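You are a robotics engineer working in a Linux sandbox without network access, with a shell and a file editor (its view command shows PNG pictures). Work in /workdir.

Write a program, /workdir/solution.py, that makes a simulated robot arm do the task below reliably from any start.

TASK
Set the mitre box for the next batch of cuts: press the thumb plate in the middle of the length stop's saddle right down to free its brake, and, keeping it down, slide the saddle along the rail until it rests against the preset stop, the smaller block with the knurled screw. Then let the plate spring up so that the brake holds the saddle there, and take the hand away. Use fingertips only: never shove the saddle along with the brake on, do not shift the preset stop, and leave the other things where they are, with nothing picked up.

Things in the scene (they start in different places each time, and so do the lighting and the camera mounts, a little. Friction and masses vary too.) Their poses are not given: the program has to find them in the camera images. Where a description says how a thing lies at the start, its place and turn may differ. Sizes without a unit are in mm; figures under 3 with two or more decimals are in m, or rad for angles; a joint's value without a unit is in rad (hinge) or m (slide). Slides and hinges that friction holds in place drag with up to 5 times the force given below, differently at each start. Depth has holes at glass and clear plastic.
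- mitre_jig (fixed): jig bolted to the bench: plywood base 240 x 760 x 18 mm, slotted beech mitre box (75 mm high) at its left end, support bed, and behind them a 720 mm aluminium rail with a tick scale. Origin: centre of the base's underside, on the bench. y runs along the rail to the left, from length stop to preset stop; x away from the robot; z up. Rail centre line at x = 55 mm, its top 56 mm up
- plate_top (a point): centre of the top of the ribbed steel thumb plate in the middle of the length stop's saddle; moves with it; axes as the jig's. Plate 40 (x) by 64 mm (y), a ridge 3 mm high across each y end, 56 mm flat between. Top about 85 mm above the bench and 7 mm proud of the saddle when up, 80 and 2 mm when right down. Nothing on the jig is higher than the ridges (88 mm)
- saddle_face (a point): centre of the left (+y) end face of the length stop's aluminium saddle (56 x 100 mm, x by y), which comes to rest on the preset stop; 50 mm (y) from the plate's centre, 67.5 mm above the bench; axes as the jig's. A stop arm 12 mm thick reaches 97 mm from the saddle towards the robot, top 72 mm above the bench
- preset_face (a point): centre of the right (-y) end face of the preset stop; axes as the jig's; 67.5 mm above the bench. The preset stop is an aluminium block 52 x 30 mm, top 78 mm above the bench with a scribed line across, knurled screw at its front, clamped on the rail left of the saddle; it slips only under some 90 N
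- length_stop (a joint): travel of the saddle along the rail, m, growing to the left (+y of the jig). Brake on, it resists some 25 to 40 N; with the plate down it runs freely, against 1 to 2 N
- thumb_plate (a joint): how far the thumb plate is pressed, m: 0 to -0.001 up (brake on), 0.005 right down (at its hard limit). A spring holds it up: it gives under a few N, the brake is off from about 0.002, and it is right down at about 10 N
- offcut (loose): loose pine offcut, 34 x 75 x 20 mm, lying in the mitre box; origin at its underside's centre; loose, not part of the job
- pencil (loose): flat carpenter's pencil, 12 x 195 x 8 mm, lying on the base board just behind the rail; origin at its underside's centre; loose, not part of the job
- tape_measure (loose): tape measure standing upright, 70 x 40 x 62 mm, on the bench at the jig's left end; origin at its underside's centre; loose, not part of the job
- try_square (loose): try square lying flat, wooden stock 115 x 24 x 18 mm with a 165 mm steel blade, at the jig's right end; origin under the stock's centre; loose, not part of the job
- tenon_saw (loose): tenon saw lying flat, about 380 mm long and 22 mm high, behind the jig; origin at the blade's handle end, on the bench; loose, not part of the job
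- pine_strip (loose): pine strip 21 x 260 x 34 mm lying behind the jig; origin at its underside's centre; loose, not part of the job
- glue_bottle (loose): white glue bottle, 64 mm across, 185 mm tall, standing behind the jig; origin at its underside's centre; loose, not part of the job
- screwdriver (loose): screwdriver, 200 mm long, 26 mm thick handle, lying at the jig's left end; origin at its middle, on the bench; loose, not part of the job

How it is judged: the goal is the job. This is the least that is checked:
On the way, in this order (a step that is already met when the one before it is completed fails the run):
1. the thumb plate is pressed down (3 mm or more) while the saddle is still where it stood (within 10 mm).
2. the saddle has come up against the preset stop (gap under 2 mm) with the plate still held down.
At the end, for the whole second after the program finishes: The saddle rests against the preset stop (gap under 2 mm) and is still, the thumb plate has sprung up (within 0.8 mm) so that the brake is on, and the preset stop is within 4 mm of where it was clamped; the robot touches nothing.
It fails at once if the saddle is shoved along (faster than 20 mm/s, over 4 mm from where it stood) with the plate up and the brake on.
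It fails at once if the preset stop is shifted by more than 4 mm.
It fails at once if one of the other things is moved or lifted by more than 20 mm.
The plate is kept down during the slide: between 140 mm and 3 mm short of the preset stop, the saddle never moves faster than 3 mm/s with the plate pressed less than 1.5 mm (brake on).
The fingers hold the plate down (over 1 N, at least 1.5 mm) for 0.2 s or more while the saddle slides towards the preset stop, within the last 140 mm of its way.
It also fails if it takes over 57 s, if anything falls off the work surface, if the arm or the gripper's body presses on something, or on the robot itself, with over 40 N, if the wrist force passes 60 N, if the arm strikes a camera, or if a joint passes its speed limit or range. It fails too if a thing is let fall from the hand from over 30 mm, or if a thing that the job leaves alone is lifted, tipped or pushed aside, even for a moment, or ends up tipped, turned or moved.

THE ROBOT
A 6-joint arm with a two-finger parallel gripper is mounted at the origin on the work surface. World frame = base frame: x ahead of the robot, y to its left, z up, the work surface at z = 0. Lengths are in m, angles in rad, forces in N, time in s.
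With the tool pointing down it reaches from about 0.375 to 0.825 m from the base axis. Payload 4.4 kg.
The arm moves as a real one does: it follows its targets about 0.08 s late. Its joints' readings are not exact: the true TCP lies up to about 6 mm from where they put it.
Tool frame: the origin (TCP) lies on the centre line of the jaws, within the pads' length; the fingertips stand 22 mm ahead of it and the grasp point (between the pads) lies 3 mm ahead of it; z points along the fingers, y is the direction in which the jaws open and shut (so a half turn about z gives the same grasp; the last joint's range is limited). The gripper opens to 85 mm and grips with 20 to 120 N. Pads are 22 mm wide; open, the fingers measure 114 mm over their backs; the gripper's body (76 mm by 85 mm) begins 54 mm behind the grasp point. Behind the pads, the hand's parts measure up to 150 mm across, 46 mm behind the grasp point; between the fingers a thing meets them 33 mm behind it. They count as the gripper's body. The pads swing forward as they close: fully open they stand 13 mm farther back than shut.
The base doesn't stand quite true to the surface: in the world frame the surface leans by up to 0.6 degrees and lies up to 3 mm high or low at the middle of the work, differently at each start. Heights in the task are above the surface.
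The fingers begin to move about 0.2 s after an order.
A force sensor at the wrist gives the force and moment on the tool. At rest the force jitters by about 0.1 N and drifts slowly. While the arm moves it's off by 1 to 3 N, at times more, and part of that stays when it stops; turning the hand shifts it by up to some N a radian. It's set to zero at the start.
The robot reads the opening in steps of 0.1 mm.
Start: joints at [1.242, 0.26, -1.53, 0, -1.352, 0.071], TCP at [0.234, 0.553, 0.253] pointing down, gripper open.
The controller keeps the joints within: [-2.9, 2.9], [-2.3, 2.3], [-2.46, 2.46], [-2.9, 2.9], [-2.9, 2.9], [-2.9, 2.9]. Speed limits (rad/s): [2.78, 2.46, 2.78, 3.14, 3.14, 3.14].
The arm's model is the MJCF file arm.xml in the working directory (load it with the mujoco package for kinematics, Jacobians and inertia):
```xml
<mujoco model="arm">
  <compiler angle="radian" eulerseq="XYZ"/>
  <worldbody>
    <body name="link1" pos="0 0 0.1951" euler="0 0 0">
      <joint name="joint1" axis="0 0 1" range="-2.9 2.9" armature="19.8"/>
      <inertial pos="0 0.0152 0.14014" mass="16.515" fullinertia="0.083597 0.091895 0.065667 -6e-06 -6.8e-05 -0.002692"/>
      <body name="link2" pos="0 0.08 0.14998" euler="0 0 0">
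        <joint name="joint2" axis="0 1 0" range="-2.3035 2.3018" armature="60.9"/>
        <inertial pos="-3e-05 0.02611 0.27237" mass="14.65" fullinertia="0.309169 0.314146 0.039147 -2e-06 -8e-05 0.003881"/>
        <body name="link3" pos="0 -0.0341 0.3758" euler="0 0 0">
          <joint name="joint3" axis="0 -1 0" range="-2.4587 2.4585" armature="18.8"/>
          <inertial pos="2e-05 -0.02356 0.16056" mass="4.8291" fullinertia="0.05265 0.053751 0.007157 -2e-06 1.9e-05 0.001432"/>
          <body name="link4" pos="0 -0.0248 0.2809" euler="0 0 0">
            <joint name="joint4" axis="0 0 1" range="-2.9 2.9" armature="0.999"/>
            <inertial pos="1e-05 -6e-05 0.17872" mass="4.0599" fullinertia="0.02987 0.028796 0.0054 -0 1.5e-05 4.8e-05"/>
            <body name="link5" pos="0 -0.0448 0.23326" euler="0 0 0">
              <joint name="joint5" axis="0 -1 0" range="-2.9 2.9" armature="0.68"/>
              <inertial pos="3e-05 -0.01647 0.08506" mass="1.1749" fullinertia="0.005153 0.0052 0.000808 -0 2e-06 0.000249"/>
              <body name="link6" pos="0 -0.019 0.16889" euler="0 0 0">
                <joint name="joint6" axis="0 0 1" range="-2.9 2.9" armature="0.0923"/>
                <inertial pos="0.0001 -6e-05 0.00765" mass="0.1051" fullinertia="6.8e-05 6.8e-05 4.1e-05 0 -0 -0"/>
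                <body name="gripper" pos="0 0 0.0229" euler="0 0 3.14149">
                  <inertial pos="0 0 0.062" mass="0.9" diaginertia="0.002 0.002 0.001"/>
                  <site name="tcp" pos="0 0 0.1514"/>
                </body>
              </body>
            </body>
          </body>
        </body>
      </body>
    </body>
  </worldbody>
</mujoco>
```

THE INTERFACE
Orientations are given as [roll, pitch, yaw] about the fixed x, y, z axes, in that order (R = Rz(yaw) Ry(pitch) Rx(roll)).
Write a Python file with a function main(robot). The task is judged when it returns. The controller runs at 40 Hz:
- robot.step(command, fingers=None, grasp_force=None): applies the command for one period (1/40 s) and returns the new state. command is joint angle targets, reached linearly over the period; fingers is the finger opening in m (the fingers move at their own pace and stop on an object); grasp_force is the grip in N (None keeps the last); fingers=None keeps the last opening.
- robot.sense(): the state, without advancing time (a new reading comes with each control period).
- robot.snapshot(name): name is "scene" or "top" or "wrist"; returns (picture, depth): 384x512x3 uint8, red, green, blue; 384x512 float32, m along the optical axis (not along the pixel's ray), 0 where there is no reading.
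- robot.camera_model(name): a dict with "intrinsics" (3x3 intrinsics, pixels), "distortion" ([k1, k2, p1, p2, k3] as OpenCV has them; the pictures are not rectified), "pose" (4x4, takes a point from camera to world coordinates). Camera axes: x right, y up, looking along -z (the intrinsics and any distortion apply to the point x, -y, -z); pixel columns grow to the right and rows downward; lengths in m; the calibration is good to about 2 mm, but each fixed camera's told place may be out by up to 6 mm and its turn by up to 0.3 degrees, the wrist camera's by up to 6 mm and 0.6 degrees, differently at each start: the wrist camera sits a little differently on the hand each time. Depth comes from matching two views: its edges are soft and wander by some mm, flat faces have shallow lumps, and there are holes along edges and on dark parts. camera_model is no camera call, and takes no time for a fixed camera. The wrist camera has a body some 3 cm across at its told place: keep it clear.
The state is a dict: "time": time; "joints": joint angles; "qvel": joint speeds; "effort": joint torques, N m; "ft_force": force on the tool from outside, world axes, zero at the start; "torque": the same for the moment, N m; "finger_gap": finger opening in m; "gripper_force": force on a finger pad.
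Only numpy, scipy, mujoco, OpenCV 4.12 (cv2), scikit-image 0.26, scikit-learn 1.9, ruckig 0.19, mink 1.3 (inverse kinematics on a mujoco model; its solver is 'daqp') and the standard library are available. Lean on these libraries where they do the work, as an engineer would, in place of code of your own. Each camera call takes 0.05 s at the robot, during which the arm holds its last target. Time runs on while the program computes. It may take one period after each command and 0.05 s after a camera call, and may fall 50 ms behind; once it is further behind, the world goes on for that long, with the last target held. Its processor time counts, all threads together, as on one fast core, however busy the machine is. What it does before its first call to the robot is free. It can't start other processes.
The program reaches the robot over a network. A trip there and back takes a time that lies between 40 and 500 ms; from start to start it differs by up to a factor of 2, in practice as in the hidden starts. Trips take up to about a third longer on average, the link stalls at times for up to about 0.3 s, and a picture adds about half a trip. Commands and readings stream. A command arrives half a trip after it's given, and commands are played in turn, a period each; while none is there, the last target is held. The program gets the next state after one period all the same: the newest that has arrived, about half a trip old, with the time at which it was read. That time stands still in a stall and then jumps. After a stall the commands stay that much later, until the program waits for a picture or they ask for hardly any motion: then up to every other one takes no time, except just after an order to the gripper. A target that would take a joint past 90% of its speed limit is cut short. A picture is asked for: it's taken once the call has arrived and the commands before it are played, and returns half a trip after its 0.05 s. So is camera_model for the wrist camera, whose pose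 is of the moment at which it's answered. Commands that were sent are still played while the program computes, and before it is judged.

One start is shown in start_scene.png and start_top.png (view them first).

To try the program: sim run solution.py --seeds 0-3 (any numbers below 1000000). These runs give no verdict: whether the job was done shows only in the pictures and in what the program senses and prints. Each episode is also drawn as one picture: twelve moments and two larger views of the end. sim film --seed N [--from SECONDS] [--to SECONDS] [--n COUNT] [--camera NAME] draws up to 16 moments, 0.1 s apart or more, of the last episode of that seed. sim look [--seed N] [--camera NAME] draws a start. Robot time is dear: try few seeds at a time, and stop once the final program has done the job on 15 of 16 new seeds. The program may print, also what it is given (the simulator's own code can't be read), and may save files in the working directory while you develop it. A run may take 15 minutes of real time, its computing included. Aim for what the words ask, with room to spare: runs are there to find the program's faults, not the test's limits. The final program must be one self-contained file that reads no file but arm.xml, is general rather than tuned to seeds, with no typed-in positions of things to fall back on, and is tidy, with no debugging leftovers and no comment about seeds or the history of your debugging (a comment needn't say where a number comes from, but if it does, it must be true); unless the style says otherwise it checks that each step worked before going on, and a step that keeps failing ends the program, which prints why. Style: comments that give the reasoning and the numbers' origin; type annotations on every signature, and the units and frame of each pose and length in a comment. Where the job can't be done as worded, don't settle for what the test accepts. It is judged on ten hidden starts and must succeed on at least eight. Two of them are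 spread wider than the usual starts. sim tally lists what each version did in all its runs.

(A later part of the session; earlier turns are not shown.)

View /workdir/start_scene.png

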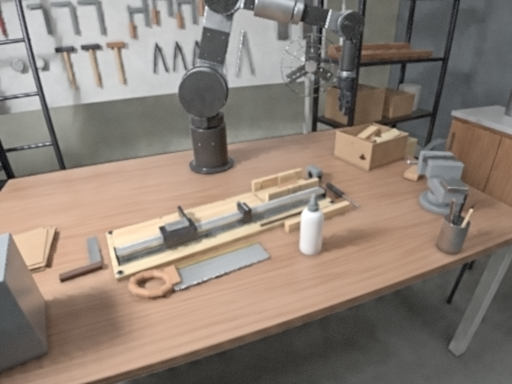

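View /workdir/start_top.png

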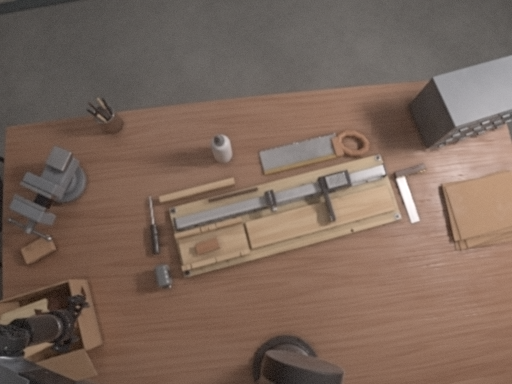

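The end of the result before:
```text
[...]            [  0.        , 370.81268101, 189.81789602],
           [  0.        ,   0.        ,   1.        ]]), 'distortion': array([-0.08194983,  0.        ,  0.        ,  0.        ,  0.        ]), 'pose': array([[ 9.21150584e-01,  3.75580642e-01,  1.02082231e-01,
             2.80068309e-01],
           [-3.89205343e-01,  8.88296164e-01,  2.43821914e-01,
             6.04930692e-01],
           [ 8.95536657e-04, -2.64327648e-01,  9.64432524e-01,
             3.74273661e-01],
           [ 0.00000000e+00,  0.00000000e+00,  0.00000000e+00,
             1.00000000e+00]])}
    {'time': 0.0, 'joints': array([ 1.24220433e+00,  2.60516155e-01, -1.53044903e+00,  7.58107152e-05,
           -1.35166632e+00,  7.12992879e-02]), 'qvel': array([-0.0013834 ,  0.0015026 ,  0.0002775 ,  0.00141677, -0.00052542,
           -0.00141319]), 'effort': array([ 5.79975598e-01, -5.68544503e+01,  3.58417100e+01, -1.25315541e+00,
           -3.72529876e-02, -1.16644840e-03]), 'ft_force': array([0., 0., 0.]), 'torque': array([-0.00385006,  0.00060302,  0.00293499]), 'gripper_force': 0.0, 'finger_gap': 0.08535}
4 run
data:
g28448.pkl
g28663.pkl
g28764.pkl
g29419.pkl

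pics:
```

```bash
cd /workdir; cat > viz.py <<'E'
import numpy as np, cv2, pickle, glob
def cloud(depth,cam):
    h,w=depth.shape
    u,v=np.meshgrid(np.arange(w),np.arange(h))
    n=cv2.undistortPoints(np.stack([u,v],-1).reshape(-1,1,2).astype(np.float32),cam['intrinsics'],cam['distortion']).reshape(h,w,2)
    p=np.stack([n[...,0]*depth,-n[...,1]*depth,-depth],-1)
    P=p@cam['pose'][:3,:3].T+cam['pose'][:3,3]
    P[depth==0]=np.nan
    return P
def hc(z,lo=-.01,hi=.1):
    c=cv2.applyColorMap((np.clip((np.nan_to_num(z)-lo)/(hi-lo),0,1)*255).astype(np.uint8),cv2.COLORMAP_TURBO); c[np.isnan(z)]=0; return c
if __name__=='__main__':
    rows=[]
    for f in sorted(glob.glob('data/g*.pkl')):
        d=pickle.load(open(f,'rb'))
        (im,dp),cam=d['top']
        P=cloud(dp,cam)
        rows.append(np.hstack([cv2.resize(a[100:330,100:460],None,fx=2,fy=2,interpolation=cv2.INTER_CUBIC) for a in (im[...,::-1],hc(P[...,2]))]))
    cv2.imwrite('pics/a.png',np.vstack(rows))
    (im,dp),cam=d['wrist']
    cv2.imwrite('pics/b.png',np.hstack([im[...,::-1],hc(dp,0,.5)]))
E
python viz.py
```

View /workdir/pics/a.png

View /workdir/pics/b.png

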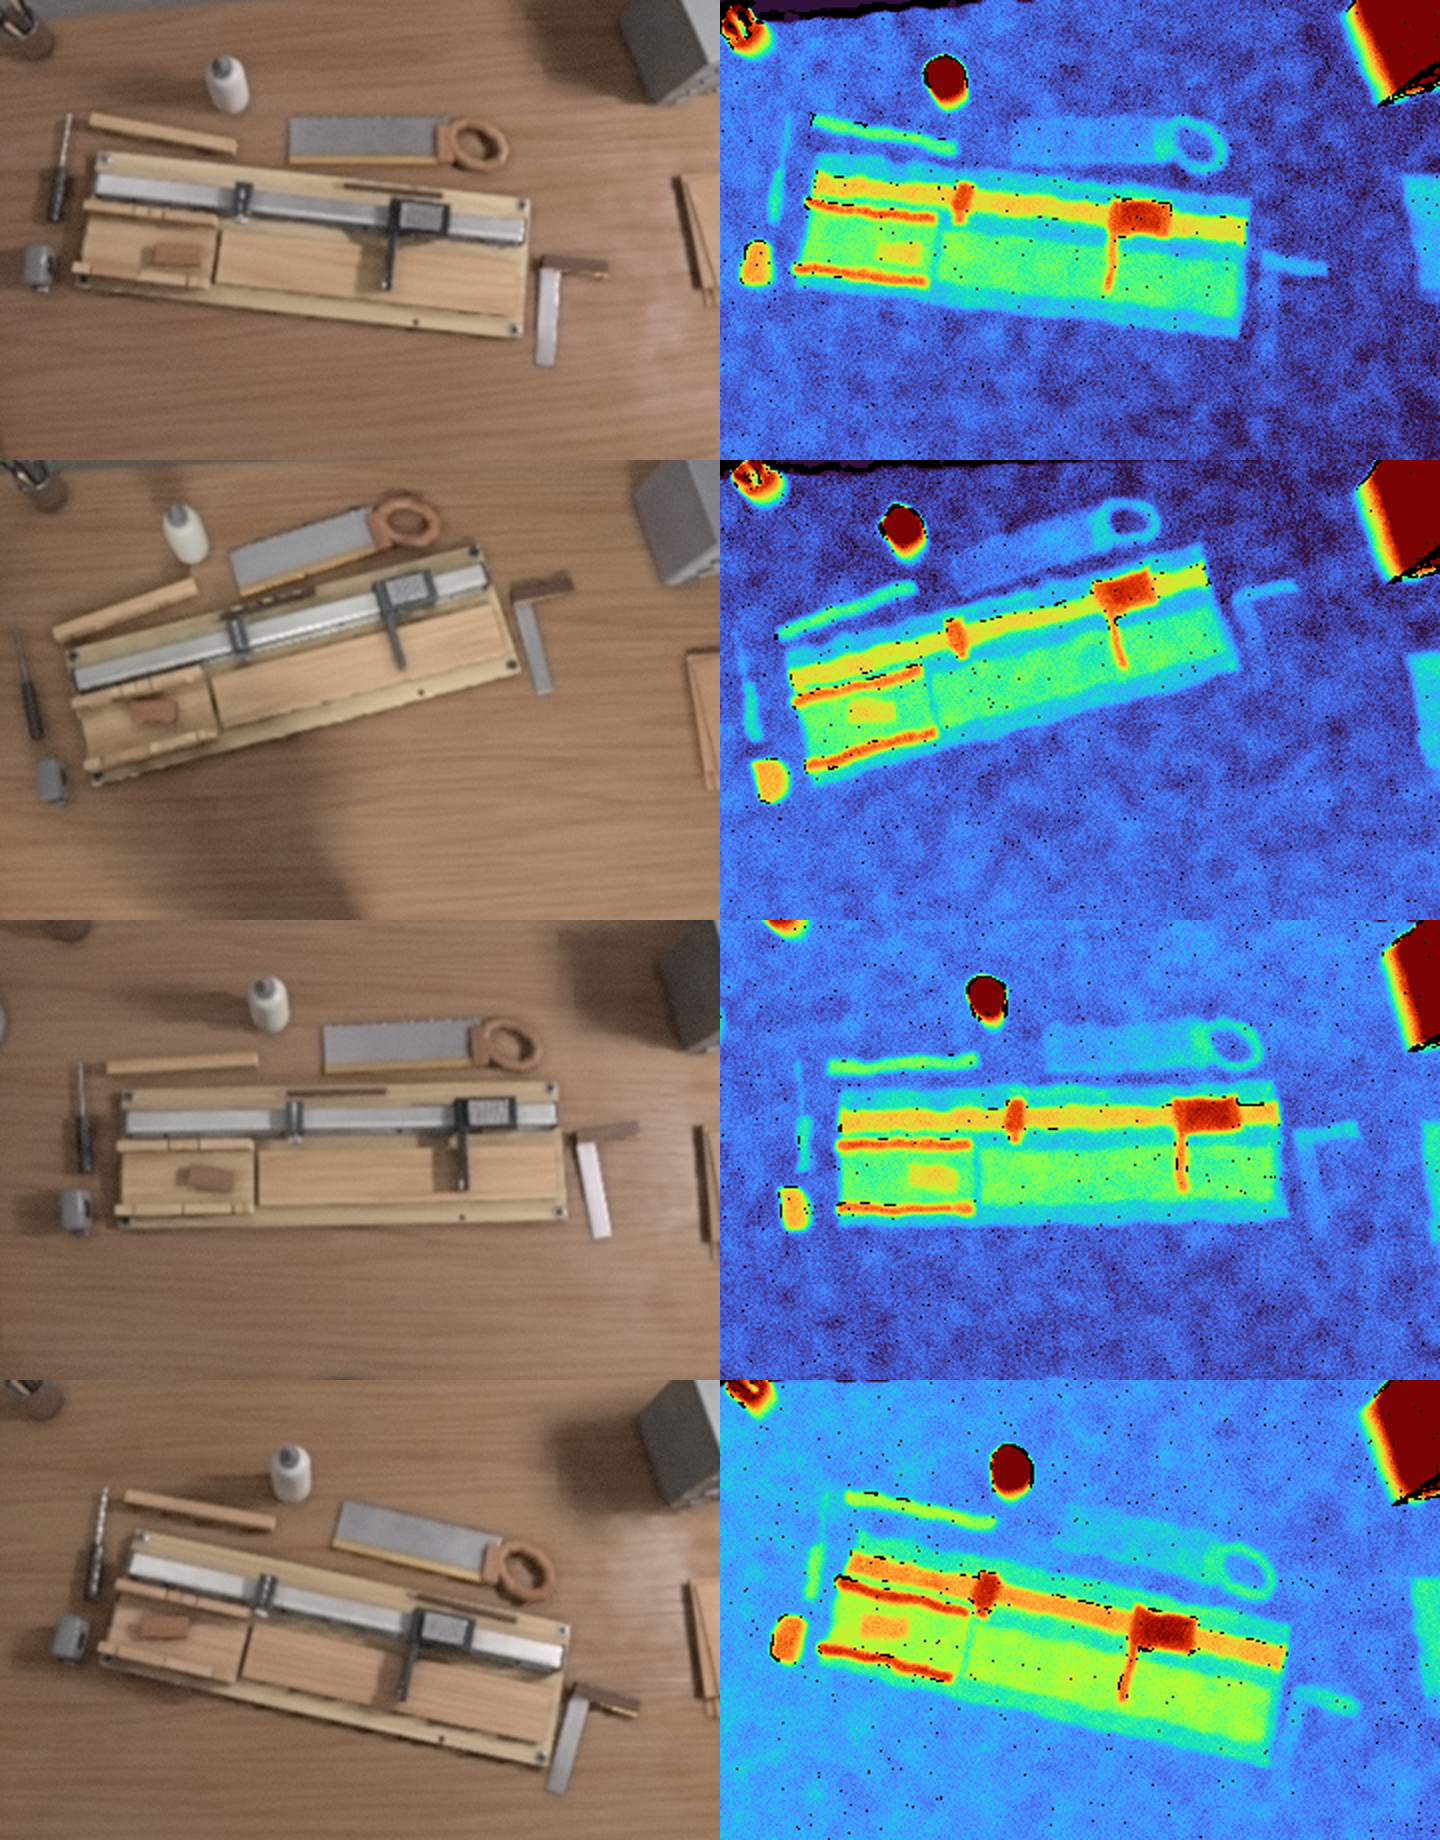

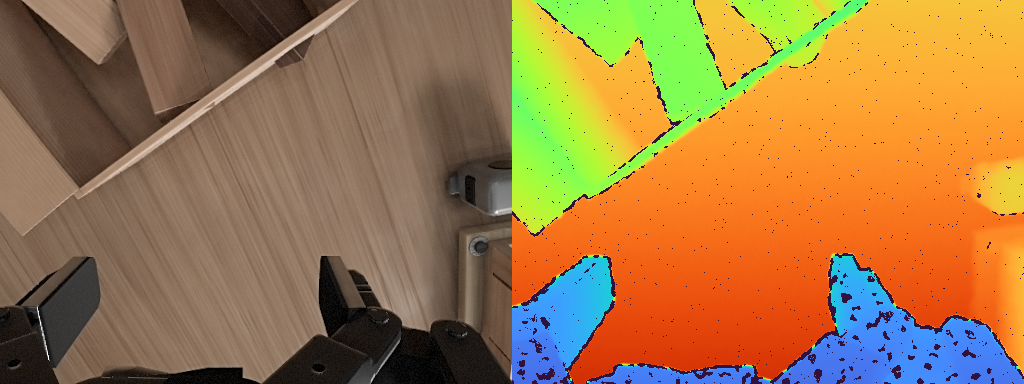

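```bash
cd /workdir; cat > solution.py <<'E'
from __future__ import annotations
from dataclasses import dataclass
from typing import Any
import cv2, mink, mujoco
import numpy as np
from ruckig import InputParameter, Ruckig, Trajectory

DT=1/40
def point_cloud(depth, camera, pose):
    rows, cols = np.nonzero(depth > 0)
    pixels = np.stack([cols, rows], axis=1).astype(np.float32)
    rays = cv2.undistortPoints(pixels[:, None], camera["intrinsics"], camera["distortion"])[:, 0]
    d = depth[rows, cols]
    local = np.stack([rays[:, 0] * d, -rays[:, 1] * d, -d], axis=1)
    return local @ pose[:3, :3].T + pose[:3, 3]

def bench_plane(points):
    near = points[(np.abs(points[:, 2]) < 0.03) & (np.hypot(points[:, 0], points[:, 1]) < 1.0)][::5]
    design = np.c_[near[:, :2], np.ones(len(near))]
    plane = np.array([0, 0, np.median(near[:, 2])])
    for band in (0.012, 0.008, 0.005, 0.005):
        keep = np.abs(design @ plane - near[:, 2]) < band
        plane = np.linalg.lstsq(design[keep], near[keep, 2], rcond=None)[0]
    return plane

def find_jig(points):
    cell=0.005; x0,y0,n=0.0,-0.7,280
    ij=np.floor((points[:,:2]-[x0,y0])/cell).astype(int)
    ok=((ij>=0)&(ij<n)).all(1)&(points[:,2]>-0.02)&(points[:,2]<0.1)
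    flat=ij[ok,0]*n+ij[ok,1]
    cnt=np.bincount(flat,minlength=n*n).reshape(n,n).astype(np.float32)
    tot=np.bincount(flat,points[ok,2],minlength=n*n).reshape(n,n).astype(np.float32)
    h=cv2.blur(tot,(3,3))/np.maximum(cv2.blur(cnt,(3,3)),1e-3)
    x,y=np.meshgrid(np.arange(-28,29)*cell,np.arange(-80,81)*cell,indexing='ij')
    t=np.zeros(x.shape,np.float32)
    t[(abs(x)<=.12)&(abs(y)<=.38)]=.018
    t[(abs(x+.035)<=.05)&(abs(y)<=.36)]=.035
    t[(abs(x-.055)<=.02)&(abs(y)<=.36)]=.056
    best=(-1,)
    for a in np.arange(-60,61,1.5):
        M=cv2.getRotationMatrix2D((n/2,n/2),-a,1)
        s=cv2.matchTemplate(cv2.warpAffine(h,M,(n,n)),t,cv2.TM_CCOEFF_NORMED)
        _,v,_,loc=cv2.minMaxLoc(s)
        if v>best[0]:
            c=cv2.invertAffineTransform(M)@[loc[0]+80,loc[1]+28,1]
            best=(v,np.radians(a),np.array([x0,y0])+(c[::-1]+.5)*cell)
    return best
E
cat > t1.py <<'E'
from solution import *; from viz import *; import time
out=[]
for f in sorted(glob.glob('data/g*.pkl')):
    d=pickle.load(open(f,'rb')); (im,dp),cam=d['top']
    t=time.process_time()
    P=point_cloud(dp,cam,cam['pose']); pl=bench_plane(P); P[:,2]-=P[:,:2]@pl[:2]+pl[2]
    v,a,c=find_jig(P); print(pl,v,np.degrees(a),c,time.process_time()-t)
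    R=np.array([[np.cos(a),-np.sin(a)],[np.sin(a),np.cos(a)]])
    L=(P[:,:2]-c)@R
    from scipy.interpolate import griddata
    k=(abs(L[:,0])<.35)&(abs(L[:,1])<.5)
    X,Y=np.meshgrid(np.arange(.3,-.15,-.001),np.arange(.45,-.45,-.001),indexing='ij')
    H=griddata(L[k],P[k,2],(X,Y),'nearest'); I=hc(H); I[245]=255; I[:,450]=255; out.append(I)
    print(np.round(np.median(H[:,480:520],1)[170:430:5]*1000))
cv2.imwrite('pics/a.png',np.vstack([np.hstack(out[:2]),np.hstack(out[2:])]))
m=mujoco.MjModel.from_xml_path('arm.xml'); D=mujoco.MjData(m); D.qpos[:]=d['s']['joints']; mujoco.mj_kinematics(m,D)
T=np.eye(4); T[:3,:3]=D.site_xmat[0].reshape(3,3); T[:3,3]=D.site_xpos[0]; print(T.round(3)); print((np.linalg.inv(T)@d['wrist'][1]['pose']).round(4))
E
python t1.py
```

View /workdir/pics/a.png

```text
[ 0.00423712  0.00732061 -0.00077124] 1.0 -7.499999999999999 [1.15688442 0.15953438] 0.6123829349999999
[-707. -707. -707. -707. -707. -562. -562. -562. -534. -506. -506. -506.
 -506. -506. -506. -506. -506. -506. -506. -506. -506. -440. -359. -342.
 -342. -327. -327. -311. -311. -311. -311. -311. -311. -311. -311. -311.
 -311. -311. -311. -311. -311. -311. -169. -169. -147. -147. -147. -147.
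 -147. -147. -147. -147.]
[-0.01114505  0.00331485  0.00658737] 1.0 -12.000000000000002 [1.16676492 0.11850897] 0.54342253
[-723. -723. -723. -723. -723. -723. -723. -723. -723. -723. -723. -723.
 -722. -722. -567. -567. -567. -567. -567. -567. -567. -567. -567. -328.
 -328. -328. -328. -328. -328. -328. -328. -328. -266. -266. -266. -266.
 -266. -266. -266. -266. -266. -266. -266. -266. -266. -266. -266. -266.
 -266. -266. -266.  -67.]
[ 0.00955343 -0.00038003 -0.00070268] 1.0 -12.000000000000002 [1.17269522 0.12236015] 0.47170831599999996
[-708. -708. -708. -659. -659. -659. -659. -659. -659. -659. -659. -659.
 -475. -475. -475. -475. -461. -456. -450. -450. -450. -450. -450. -450.
 -423. -423. -423. -423. -423. -423. -423. -423. -423. -423. -423. -423.
 -423. -423. -212. -212. -212. -212. -212. -212. -212. -212. -212. -212.
 -212. -212. -212. -194.]
[-0.00091517  0.00681686  0.01169967] 1.0 -6.000000000000001 [1.1389993  0.23313685] 0.47558164199999986
[-605. -605. -605. -605. -569. -569. -569. -525. -525. -525. -525. -525.
 -491. -491. -491. -468. -415. -415. -415. -415. -415. -415. -415. -393.
 -393. -393. -358. -358. -358. -358. -305. -305. -305. -305. -272. -272.
 -272. -272. -272. -272. -272. -272. -247. -208. -169. -169. -169. -151.
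 -151. -151. -151. -151.]
[[ 0.389  0.921 -0.     0.233]
 [ 0.921 -0.389 -0.001  0.552]
 [-0.001 -0.    -1.     0.253]
 [ 0.     0.     0.     1.   ]]
[[ 0.000e+00  9.647e-01  2.633e-01  6.640e-02]
 [ 1.000e+00  2.000e-04 -9.000e-04  2.250e-02]
 [-9.000e-04  2.633e-01 -9.647e-01 -1.216e-01]
 [ 0.000e+00  0.000e+00  0.000e+00  1.000e+00]]
```

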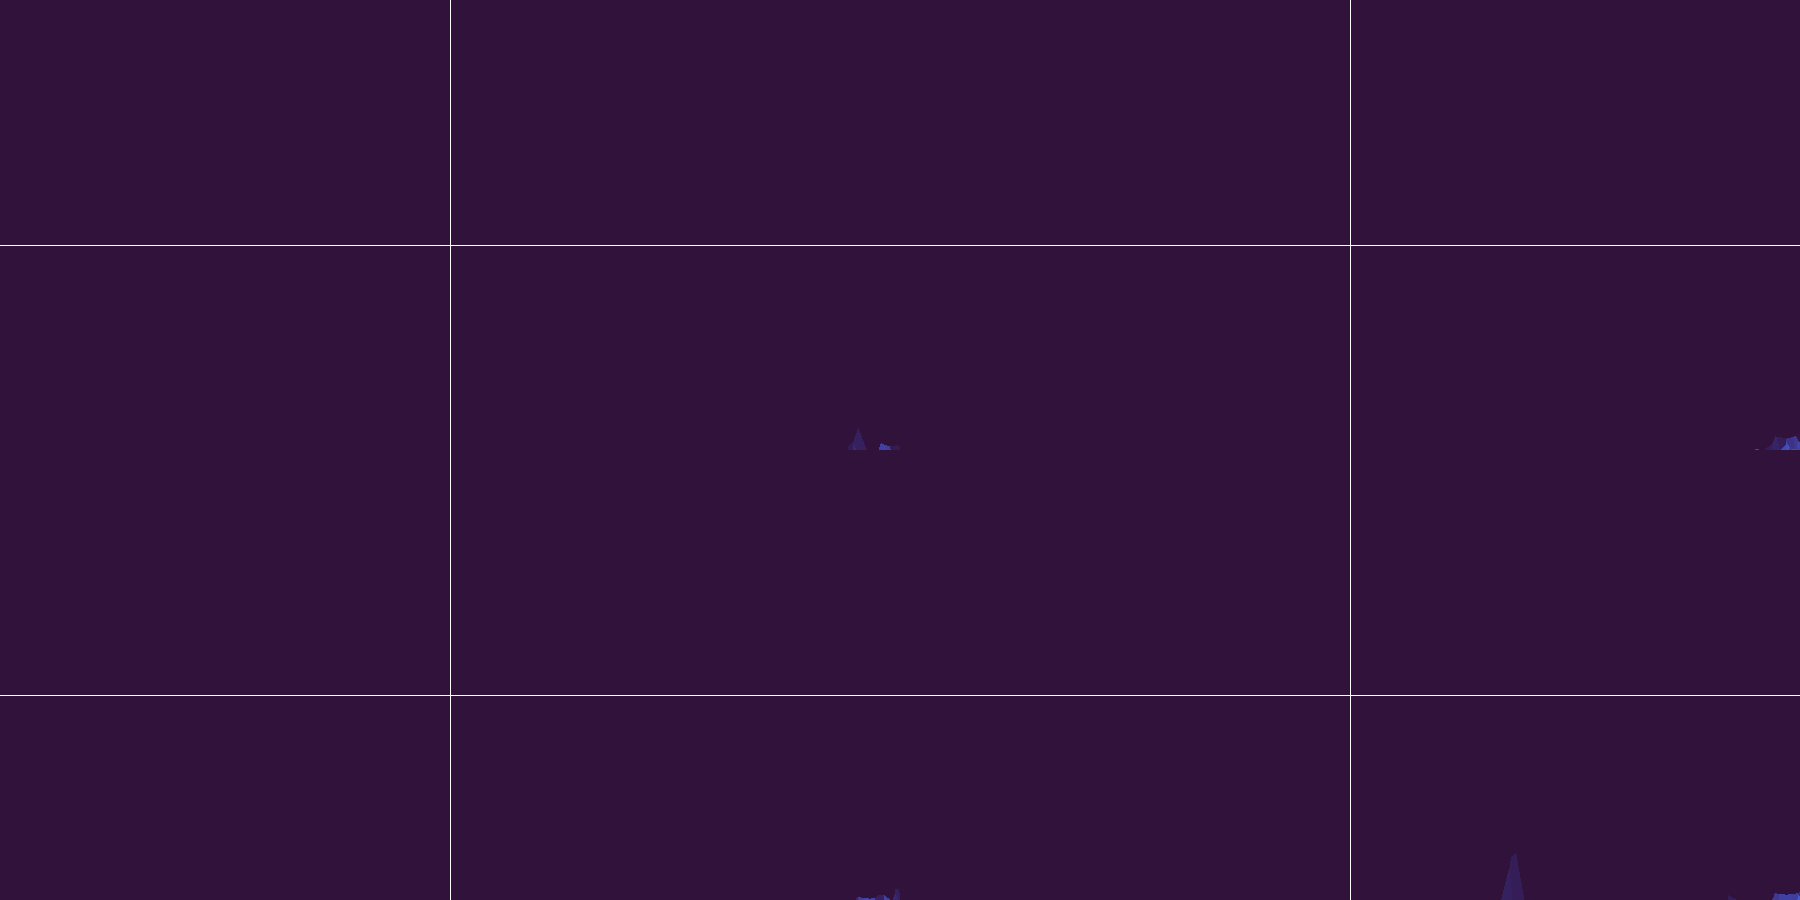

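```bash
cd /workdir; sed -i 's/s=cv2.matchTemplate(cv2.warpAffine(h,M,(n,n)),t,cv2.TM_CCOEFF_NORMED)/s=1-cv2.matchTemplate(cv2.warpAffine(h,M,(n,n)),t,cv2.TM_SQDIFF)\/(t**2).sum()/' solution.py; python t1.py
```

View /workdir/pics/a.png

```text
[ 0.00423712  0.00732061 -0.00077124] 0.8538344502449036 -12.000000000000002 [0.48938664 0.05802205] 0.5707408920000001
[ 5.  9. 16. 20. 24. 23. 19. 20. 22. 27. 37. 44. 53. 58. 57. 55. 54. 41.
 25. 20. 18. 16. 15. 18. 22. 26. 30. 32. 32. 34. 34. 33. 34. 37. 35. 35.
 33. 33. 33. 33. 31. 30. 30. 27. 21. 18. 16. 16. 17. 19. 11.  1.]
[-0.01114505  0.00331485  0.00658737] 0.8480435609817505 13.5 [0.55410754 0.08514187] 0.481638577
[ 2.  3.  9. 15. 21. 24. 25. 20. 21. 23. 28. 36. 44. 52. 59. 58. 58. 56.
 35. 24. 23. 20. 21. 20. 22. 26. 31. 32. 36. 34. 35. 36. 35. 34. 33. 34.
 32. 33. 30. 34. 32. 32. 31. 26. 20. 21. 18. 17. 13. 15. 11.  2.]
[ 0.00955343 -0.00038003 -0.00070268] 0.8574196100234985 3.0000000000000004 [0.48175478 0.01095868] 0.47725066000000016
[ 1.  3.  6. 15. 21. 22. 22. 20. 20. 23. 32. 40. 47. 53. 51. 54. 54. 54.
 52. 37. 22. 19. 18. 15. 16. 21. 25. 30. 31. 33. 34. 33. 35. 34. 35. 33.
 34. 34. 30. 31. 29. 29. 30. 29. 22. 16. 16. 16. 18. 17. 15.  4.]
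[-0.00091517  0.00681686  0.01169967] 0.8584750890731812 -13.5 [ 0.44909542 -0.00350993] 0.4787531310000004
[ 1.  5. 12. 17. 19. 17. 18. 16. 18. 21. 30. 35. 52. 55. 58. 57. 58. 57.
 48. 24. 18. 19. 18. 18. 23. 27. 32. 34. 35. 34. 34. 34. 34. 35. 36. 34.
 36. 34. 34. 32. 33. 35. 32. 30. 23. 18. 17. 18. 19. 18. 11.  3.]
[[ 0.389  0.921 -0.     0.233]
 [ 0.921 -0.389 -0.001  0.552]
 [-0.001 -0.    -1.     0.253]
 [ 0.     0.     0.     1.   ]]
[[ 0.000e+00  9.647e-01  2.633e-01  6.640e-02]
 [ 1.000e+00  2.000e-04 -9.000e-04  2.250e-02]
 [-9.000e-04  2.633e-01 -9.647e-01 -1.216e-01]
 [ 0.000e+00  0.000e+00  0.000e+00  1.000e+00]]
```

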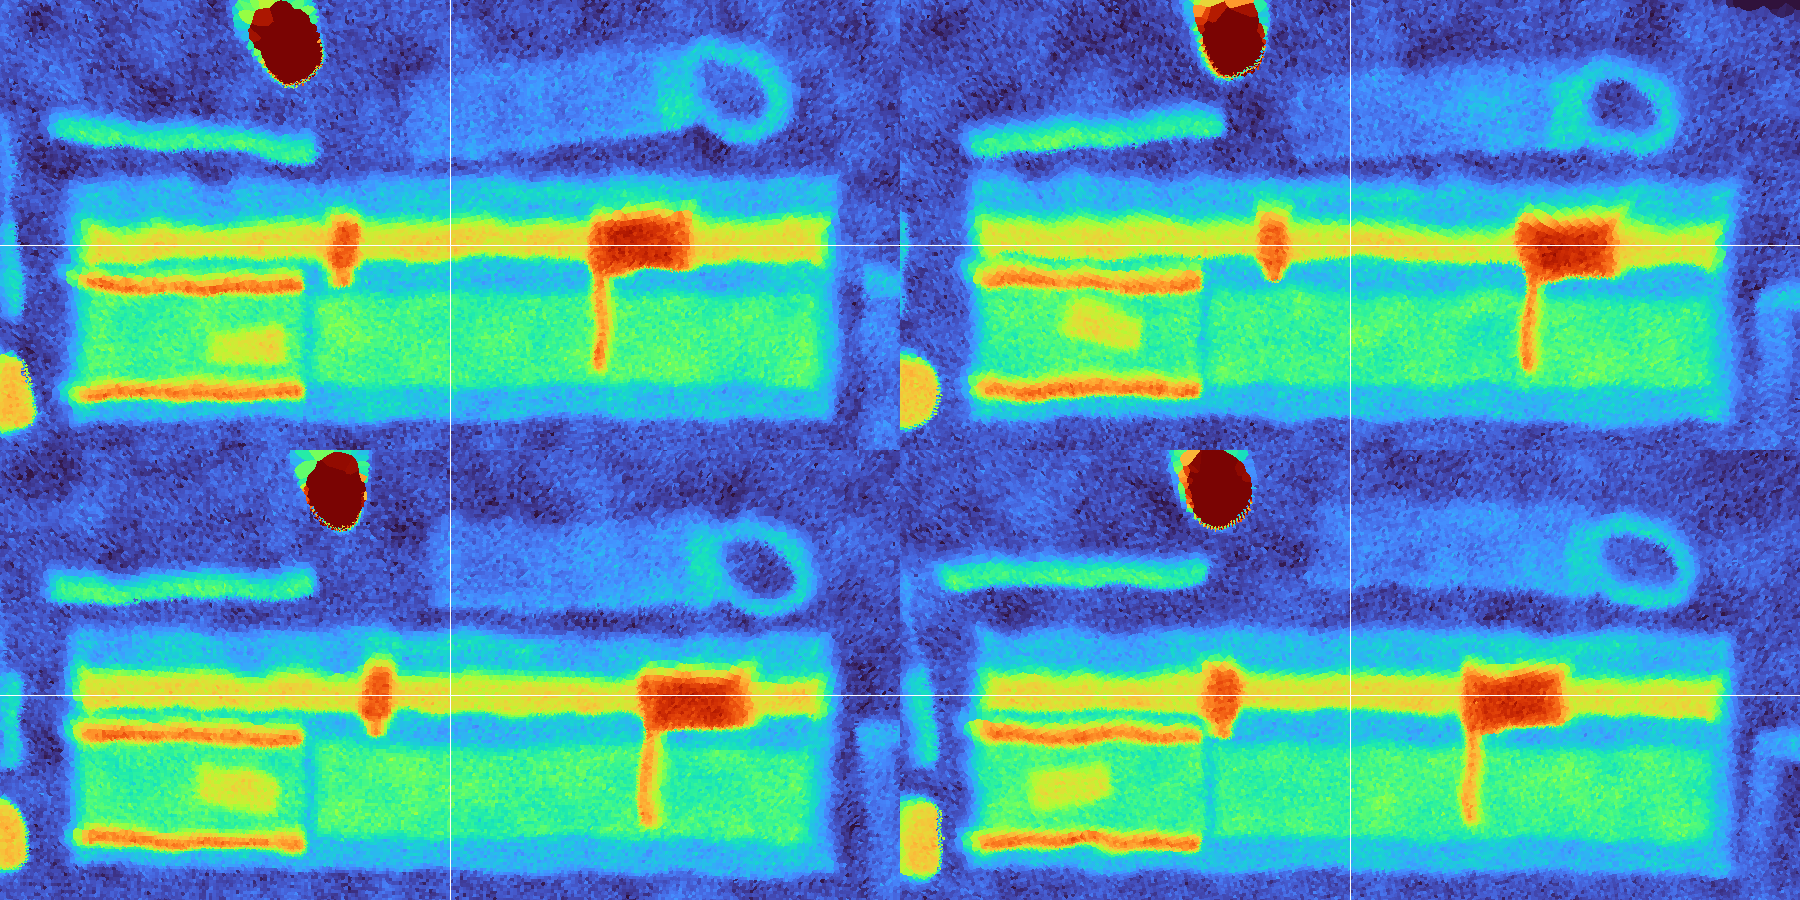

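```bash
cd /workdir; cat > exp1.py <<'E'
from __future__ import annotations
import pickle
E
sed -n '2,$p' solution.py >> exp1.py; cat >> exp1.py <<'E'

from scipy.ndimage import uniform_filter1d
class Arm:
    def __init__(s,robot):
        s.robot=robot; s.model=mujoco.MjModel.from_xml_path('arm.xml')
        s.cfg=mink.Configuration(s.model); s.data=mujoco.MjData(s.model)
        s.task=mink.FrameTask('tcp','site',position_cost=1.0,orientation_cost=1.0)
        s.state=robot.sense(); s.q=s.state['joints'].copy(); s.log=[]; s.tag=''
    def fk(s,q):
        s.data.qpos[:]=q; mujoco.mj_kinematics(s.model,s.data)
        T=np.eye(4); T[:3,:3]=s.data.site_xmat[0].reshape(3,3); T[:3,3]=s.data.site_xpos[0]; return T
    def ik(s,p,R,q,n=2):
        s.cfg.update(q); s.task.set_target(mink.SE3.from_rotation_and_translation(mink.SO3.from_matrix(R),p))
        for _ in range(n):
            s.cfg.integrate_inplace(mink.solve_ik(s.cfg,[s.task],1.0,'daqp',damping=1e-6),1.0)
        return s.cfg.q.copy()
    def step(s,q,**k):
        s.q=q; s.state=s.robot.step(q,**k); st=s.state
        s.log.append((s.tag,st['time'],s.fk(q)[:3,3],s.fk(st['joints'])[:3,3],st['ft_force'],st['torque'],st['finger_gap']))
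    def movej(s,q):
        i=InputParameter(6); i.current_position=s.q; i.target_position=q; i.max_velocity=[1.]*5+[1.6]; i.max_acceleration=[2.]*5+[4.]; i.max_jerk=[10.]*6
        t=Trajectory(6); Ruckig(6).calculate(i,t)
        for k in range(1,int(t.duration/DT)+2): s.step(np.array(t.at_time(min(k*DT,t.duration))[0]))
    def hold(s,t):
        for _ in range(int(t/DT)): s.step(s.q)
def main(robot):
    arm=Arm(robot); out={}
    arm.step(arm.q,fingers=0.0,grasp_force=60)
    cam=robot.camera_model('top'); im,dp=robot.snapshot('top'); out['top']=((im,dp),cam)
    P=point_cloud(dp,cam,cam['pose']); pl=bench_plane(P); P[:,2]-=P[:,:2]@pl[:2]+pl[2]
    v,a,c=find_jig(P)
    ex=np.array([np.cos(a),np.sin(a),0]); ey=np.array([-np.sin(a),np.cos(a),0]); o=np.r_[c,0]+.055*ex
    L=np.c_[(P-o)@ex,(P-o)@ey,P[:,2]]; L=L[(abs(L[:,0])<.012)&(abs(L[:,1])<.36)]
    ys=np.arange(-.34,.34,.002); prof=np.array([np.median(L[abs(L[:,1]-y)<.004,2]) for y in ys])
    ysad=ys[np.argmax(uniform_filter1d(prof,50))]; k=ys>ysad+.08; ypre=ys[k][np.argmax(uniform_filter1d(prof,15)[k])]
    print(ysad,ypre); out['jig']=(o,ex,ey,ysad,ypre)
    R=np.c_[ey,ex,[0,0,-1]]
    def view(name):
        arm.hold(.4); pic=robot.snapshot('wrist'); cam=robot.camera_model('wrist'); out[name]=(pic,cam,arm.fk(arm.q),arm.fk(robot.sense()['joints']))
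    def go(p):
        az=np.arctan2(p[1],p[0]); q=arm.q.copy(); q[5]=az-a-np.pi/2; q[0]=az
        arm.movej(arm.ik(p,R,q,15))
    up=np.array([0,0,1.])
    go(o+ey*(ypre-.04)+up*.25); go(o+ey*(ypre-.04)+up*.19); view('pre')
    go(o+ey*(ysad-.04)+up*.19); view('sad')
    go(o+ey*(ysad)+up*.135); view('low')
    p=arm.fk(arm.q)[:3,3]; f0=np.mean([l[4] for l in arm.log[-8:]],0); out['f0']=f0
    arm.tag='down'
    while (arm.state['ft_force']-f0)[2]<20 and p[2]>.085:
        p=p-up*DT*(.008 if (arm.state['ft_force']-f0)[2]<2 else .002); arm.step(arm.ik(p,R,arm.q))
    arm.tag='hold'; arm.hold(.6); view('press'); arm.tag='slide'
    for k in range(200):
        f=arm.state['ft_force']-f0
        if np.linalg.norm(f)>40 or f[2]<10: break
        p=p+ey*DT*min(.02,k*.001)+up*DT*(f[2]-20)*.00005; arm.step(arm.ik(p,R,arm.q))
    arm.tag='hold'; arm.hold(.6); view('slid'); arm.tag='up'
    for k in range(60):
        p=p+up*DT*.01; arm.step(arm.ik(p,R,arm.q))
    out['log']=arm.log
    pickle.dump(out,open('data/e1.pkl','wb'))
E
sim run exp1.py --seeds 0
cat > t2.py <<'E'
from viz import *
d=pickle.load(open('data/e1.pkl','rb')); o,ex,ey,ys,yp=d['jig']
rows=[]
for n in ('pre','sad','low','press'):
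    (im,dp),cam,Tc,Tm=d[n]; P=cloud(dp,cam); rows.append(np.hstack([im[...,::-1],hc(P[...,2],.04,.1)])); print(n,(Tc-Tm)[:3,3]*1000)
cv2.imwrite('pics/a.png',np.vstack([np.hstack(rows[:2]),np.hstack(rows[2:])]))
B=np.array([ex,ey,[0,0,1]]); np.set_printoptions(precision=2,suppress=True,linewidth=200)
for l in [l for l in d['log'] if l[0]][::5]: print(l[0],round(l[1],2),B@(l[2]-o)*1000,B@(l[3]-o)*1000,B@(l[4]-d['f0']),l[6])
E
python t2.py
```

View /workdir/pics/a.png

```text
seed 0: ran (18.43 s, 0.16 s of it while the program computed)
  peaks (forces smoothed over 0.04 s; joint_speed as a share of its limit): {'wrist_N': 47.55, 'joint_speed': 0.37}
  printed:
    -0.15999999999999986 0.1280000000000004
seed 0 drawn, picture: /workdir/pics/film_5_0.png
1 run
pre [1.61344433 0.24760787 2.29260116]
sad [-0.67290122  0.13550873 -1.54557537]
low [ 1.46557148 -1.5848458   2.12231221]
press [-0.27359935  0.04619867 -0.96522482]
down 6.86 [  -0.  -160.   134.8] [  -1.73 -158.9   133.06] [-0.31  0.04  0.04] 0.0
down 6.98 [  -0.  -160.   133.8] [  -1.47 -159.54  133.8 ] [-0.33  0.02  0.26] 0.0
down 7.11 [  -0.  -160.   132.8] [  -0.79 -159.89  133.86] [-0.45  0.22  0.12] 0.0
down 7.23 [  -0.  -160.   131.8] [  -0.13 -159.99  133.84] [-0.12  0.45 -0.05] 0.0
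down 7.36 [  -0.  -160.   130.8] [   0.58 -159.99  133.84] [ 0.12 -0.16 -0.04] 0.0
down 7.48 [  -0.  -160.   129.8] [   1.22 -160.01  133.63] [ 0.33 -0.03 -0.07] 0.0
down 7.61 [  -0.  -160.   128.8] [   1.27 -160.02  132.12] [ 0.17  0.14 -0.15] 0.0
down 7.73 [  -0.  -160.   127.8] [   1.11 -160.03  130.1 ] [-0.02  0.47 -0.06] 0.0
down 7.86 [  -0.  -160.   126.8] [   1.27 -160.04  128.83] [0.31 0.03 0.25] 0.0
down 7.98 [  -0.  -160.   125.8] [   1.75 -160.04  128.3 ] [ 0.08 -0.18 -0.01] 0.0
down 8.11 [  -0.  -160.   124.8] [   2.27 -160.06  127.89] [0.33 0.14 0.22] 0.0
down 8.23 [  -0.  -160.   123.8] [   2.72 -160.08  127.25] [ 0.05 -0.05  0.55] 0.0
down 8.36 [  -0.  -160.   122.8] [   1.73 -160.05  125.39] [ 0.05 -0.95  0.33] 0.0
down 8.48 [  -0.  -160.   121.8] [   0.33 -160.    123.27] [ 0.08 -0.28  0.32] 0.0
down 8.61 [  -0.  -160.   120.8] [   0.08 -159.99  122.05] [ 0.03 -0.36 -0.07] 0.0
down 8.73 [  -0.  -160.   119.8] [   0.22 -160.    121.2 ] [0.34 0.02 0.3 ] 0.0
down 8.86 [  -0.  -160.   118.8] [   0.15 -159.99  120.17] [-0.07 -0.11 -0.14] 0.0
down 8.98 [  -0.  -160.   117.8] [   0.03 -159.96  119.08] [-0.22 -0.5   0.5 ] 0.0
down 9.11 [  -0.  -160.   116.8] [  -0.01 -159.98  118.03] [-0.4  -0.62  0.08] 0.0
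down 9.23 [  -0.  -160.   115.8] [  -0.01 -159.98  117.02] [-0.29 -0.31  0.2 ] 0.0
down 9.36 [  -0.  -160.   114.8] [   0.01 -159.97  116.04] [0.09 0.19 0.2 ] 0.0
down 9.45 [  -0.  -160.   113.8] [   0.  -160.   115.3] [-0.1  -0.17  0.12] 0.0
down 9.61 [  -0.  -160.   112.8] [  -0.08 -159.99  114.11] [ 0.24 -0.4   0.32] 0.0
down 9.73 [  -0.  -160.   111.8] [   0.04 -159.98  113.41] [ 0.04 -0.46  0.04] 0.0
down 9.86 [  -0.  -160.   110.8] [   0.08 -159.98  112.51] [-0.22 -0.3   1.29] 0.0
down 9.98 [  -0.   -160.    110.25] [   0.1  -159.98  111.49] [-0.4   0.15  3.43] 0.0
down 10.11 [  -0. -160.  110.] [   0.1  -159.98  110.53] [-0.49  0.91  5.55] 0.0
down 10.23 [  -0.   -160.    109.75] [   0.11 -159.96  110.03] [-0.06  1.13  6.41] 0.0
down 10.36 [  -0.  -160.   109.5] [   0.12 -159.98  109.92] [-0.61  0.97  6.72] 0.0
down 10.48 [  -0.   -160.    109.25] [   0.14 -159.97  109.77] [-0.69  1.42  6.97] 0.0
down 10.61 [  -0. -160.  109.] [   0.13 -159.97  109.54] [-1.01  1.28  7.22] 0.0
down 10.73 [  -0.   -160.    108.75] [   0.14 -159.98  109.29] [-0.99  1.42  7.25] 0.0
down 10.86 [  -0.  -160.   108.5] [   0.13 -159.97  109.03] [-1.02  1.58  7.74] 0.0
down 10.98 [  -0.   -160.    108.25] [   0.14 -159.99  108.8 ] [-0.88  1.78  7.57] 0.0
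down 11.11 [  -0. -160.  108.] [   0.15 -159.96  108.55] [-1.31  1.66  7.48] 0.0
down 11.23 [  -0.   -160.    107.75] [   0.15 -159.97  108.31] [-1.23  1.98  7.48] 0.0
down 11.36 [  -0.  -160.   107.5] [   0.17 -159.98  108.07] [-1.57  1.78  7.51] 0.0
down 11.48 [  -0.   -160.    107.25] [   0.14 -159.98  107.81] [-1.46  1.95  7.39] 0.0
down 11.61 [  -0. -160.  107.] [   0.15 -159.99  107.57] [-1.55  1.92  7.69] 0.0
down 11.73 [  -0.   -160.    106.75] [   0.15 -159.99  107.32] [-1.06  2.11  7.82] 0.0
down 11.86 [  -0.  -160.   106.5] [   0.17 -159.98  107.09] [-1.29  2.32  8.07] 0.0
down 11.98 [  -0.   -160.    106.25] [   0.19 -159.99  106.88] [-1.3   2.68 11.75] 0.0
down 12.11 [  -0. -160.  106.] [   0.23 -159.98  106.83] [-2.51  3.09 16.55] 0.0
down 12.23 [  -0.   -160.    105.75] [   0.23 -159.98  106.77] [-3.84  3.67 19.85] 0.0
hold 12.36 [  -0.  -160.   105.7] [   0.28 -159.98  106.7 ] [-4.98  4.12 25.08] 0.0
hold 12.48 [  -0.  -160.   105.7] [   0.31 -159.98  106.69] [-5.46  4.39 27.45] 0.0
hold 12.61 [  -0.  -160.   105.7] [   0.3  -159.99  106.69] [-5.51  4.27 27.39] 0.0
hold 12.73 [  -0.  -160.   105.7] [   0.29 -159.98  106.67] [-5.73  4.39 27.28] 0.0
hold 12.86 [  -0.  -160.   105.7] [   0.3  -159.99  106.7 ] [-5.58  4.34 27.22] 0.0
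hold 12.98 [  -0.  -160.   105.7] [   0.27 -159.99  106.67] [-5.64  4.44 27.46] 0.0
hold 13.11 [  -0.  -160.   105.7] [   0.27 -159.98  106.66] [-5.48  4.46 27.25] 0.0
hold 13.23 [  -0.  -160.   105.7] [   0.3  -159.98  106.69] [-5.51  4.46 27.32] 0.0
slide 13.63 [  -0.   -159.75  105.75] [   0.28 -159.99  106.68] [-5.54  4.43 27.46] 0.0
slide 13.76 [  -0.   -158.87  105.79] [   0.29 -159.99  106.68] [-5.6   4.39 27.33] 0.0
slide 13.88 [  -0.   -157.37  105.84] [   0.27 -159.97  106.68] [-5.53  4.4  27.28] 0.0
slide 14.01 [  -0.   -155.25  105.89] [   0.28 -159.99  106.68] [-5.82  4.47 27.59] 0.0
slide 14.13 [  -0.   -152.75  105.93] [   0.32 -159.43  106.66] [-7.21 -5.66 26.1 ] 0.0
hold 14.26 [  -0.   -150.75  105.98] [   0.31 -157.34  106.49] [-4.91 -6.04 42.01] 0.0
hold 14.38 [  -0.   -150.75  105.98] [   0.53 -154.89  106.5 ] [-10.56  -6.    44.99] 0.0
hold 14.51 [  -0.   -150.75  105.98] [   0.57 -154.25  106.48] [-12.11  -5.7   45.95] 0.0
hold 14.63 [  -0.   -150.75  105.98] [   0.56 -154.25  106.47] [-12.11  -6.14  45.7 ] 0.0
hold 14.76 [  -0.   -150.75  105.98] [   0.57 -154.26  106.48] [-12.02  -5.95  45.65] 0.0
hold 14.88 [  -0.   -150.75  105.98] [   0.55 -154.22  106.47] [-12.22  -5.98  45.67] 0.0
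hold 15.01 [  -0.   -150.75  105.98] [   0.56 -154.23  106.47] [-12.28  -5.94  45.83] 0.0
hold 15.13 [  -0.   -150.75  105.98] [   0.57 -154.23  106.48] [-12.05  -5.85  45.79] 0.0
up 15.53 [  -0.   -150.75  106.48] [   0.56 -154.25  106.47] [-12.22  -6.01  45.61] 0.0
up 15.65 [  -0.   -150.75  107.73] [   0.58 -154.24  106.49] [-11.96  -6.09  45.69] 0.0
up 15.78 [  -0.   -150.75  108.98] [   0.57 -154.25  106.48] [-12.17  -5.97  45.52] 0.0
up 15.9 [  -0.   -150.75  110.23] [   0.56 -154.24  106.48] [-11.99  -5.99  45.64] 0.0
up 16.02 [  -0.   -150.75  111.48] [   0.56 -154.23  106.68] [-12.18  -6.25  28.38] 0.0
up 16.15 [  -0.   -150.75  112.73] [   0.37 -154.18  107.09] [-3.89 -4.81  7.73] 0.0
up 16.27 [  -0.   -150.75  113.98] [   0.25 -154.2   107.71] [ 0.73 -4.66  7.82] 0.0
up 16.4 [  -0.   -150.75  115.23] [   0.15 -154.19  108.68] [ 3.07 -4.69  7.36] 0.0
up 16.52 [  -0.   -150.75  116.48] [   0.04 -154.17  109.71] [ 5.38 -3.99  6.96] 0.0
up 16.65 [  -0.   -150.75  117.73] [  -0.18 -154.17  110.27] [ 5.51 -1.61  5.52] 0.0
up 16.77 [  -0.   -150.75  118.98] [  -0.95 -154.15  110.88] [ 3.97 -0.17  4.35] 0.0
up 16.9 [  -0.   -150.75  120.23] [  -2.82 -153.44  112.34] [ 1.73 -1.14  1.48] 0.0
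```

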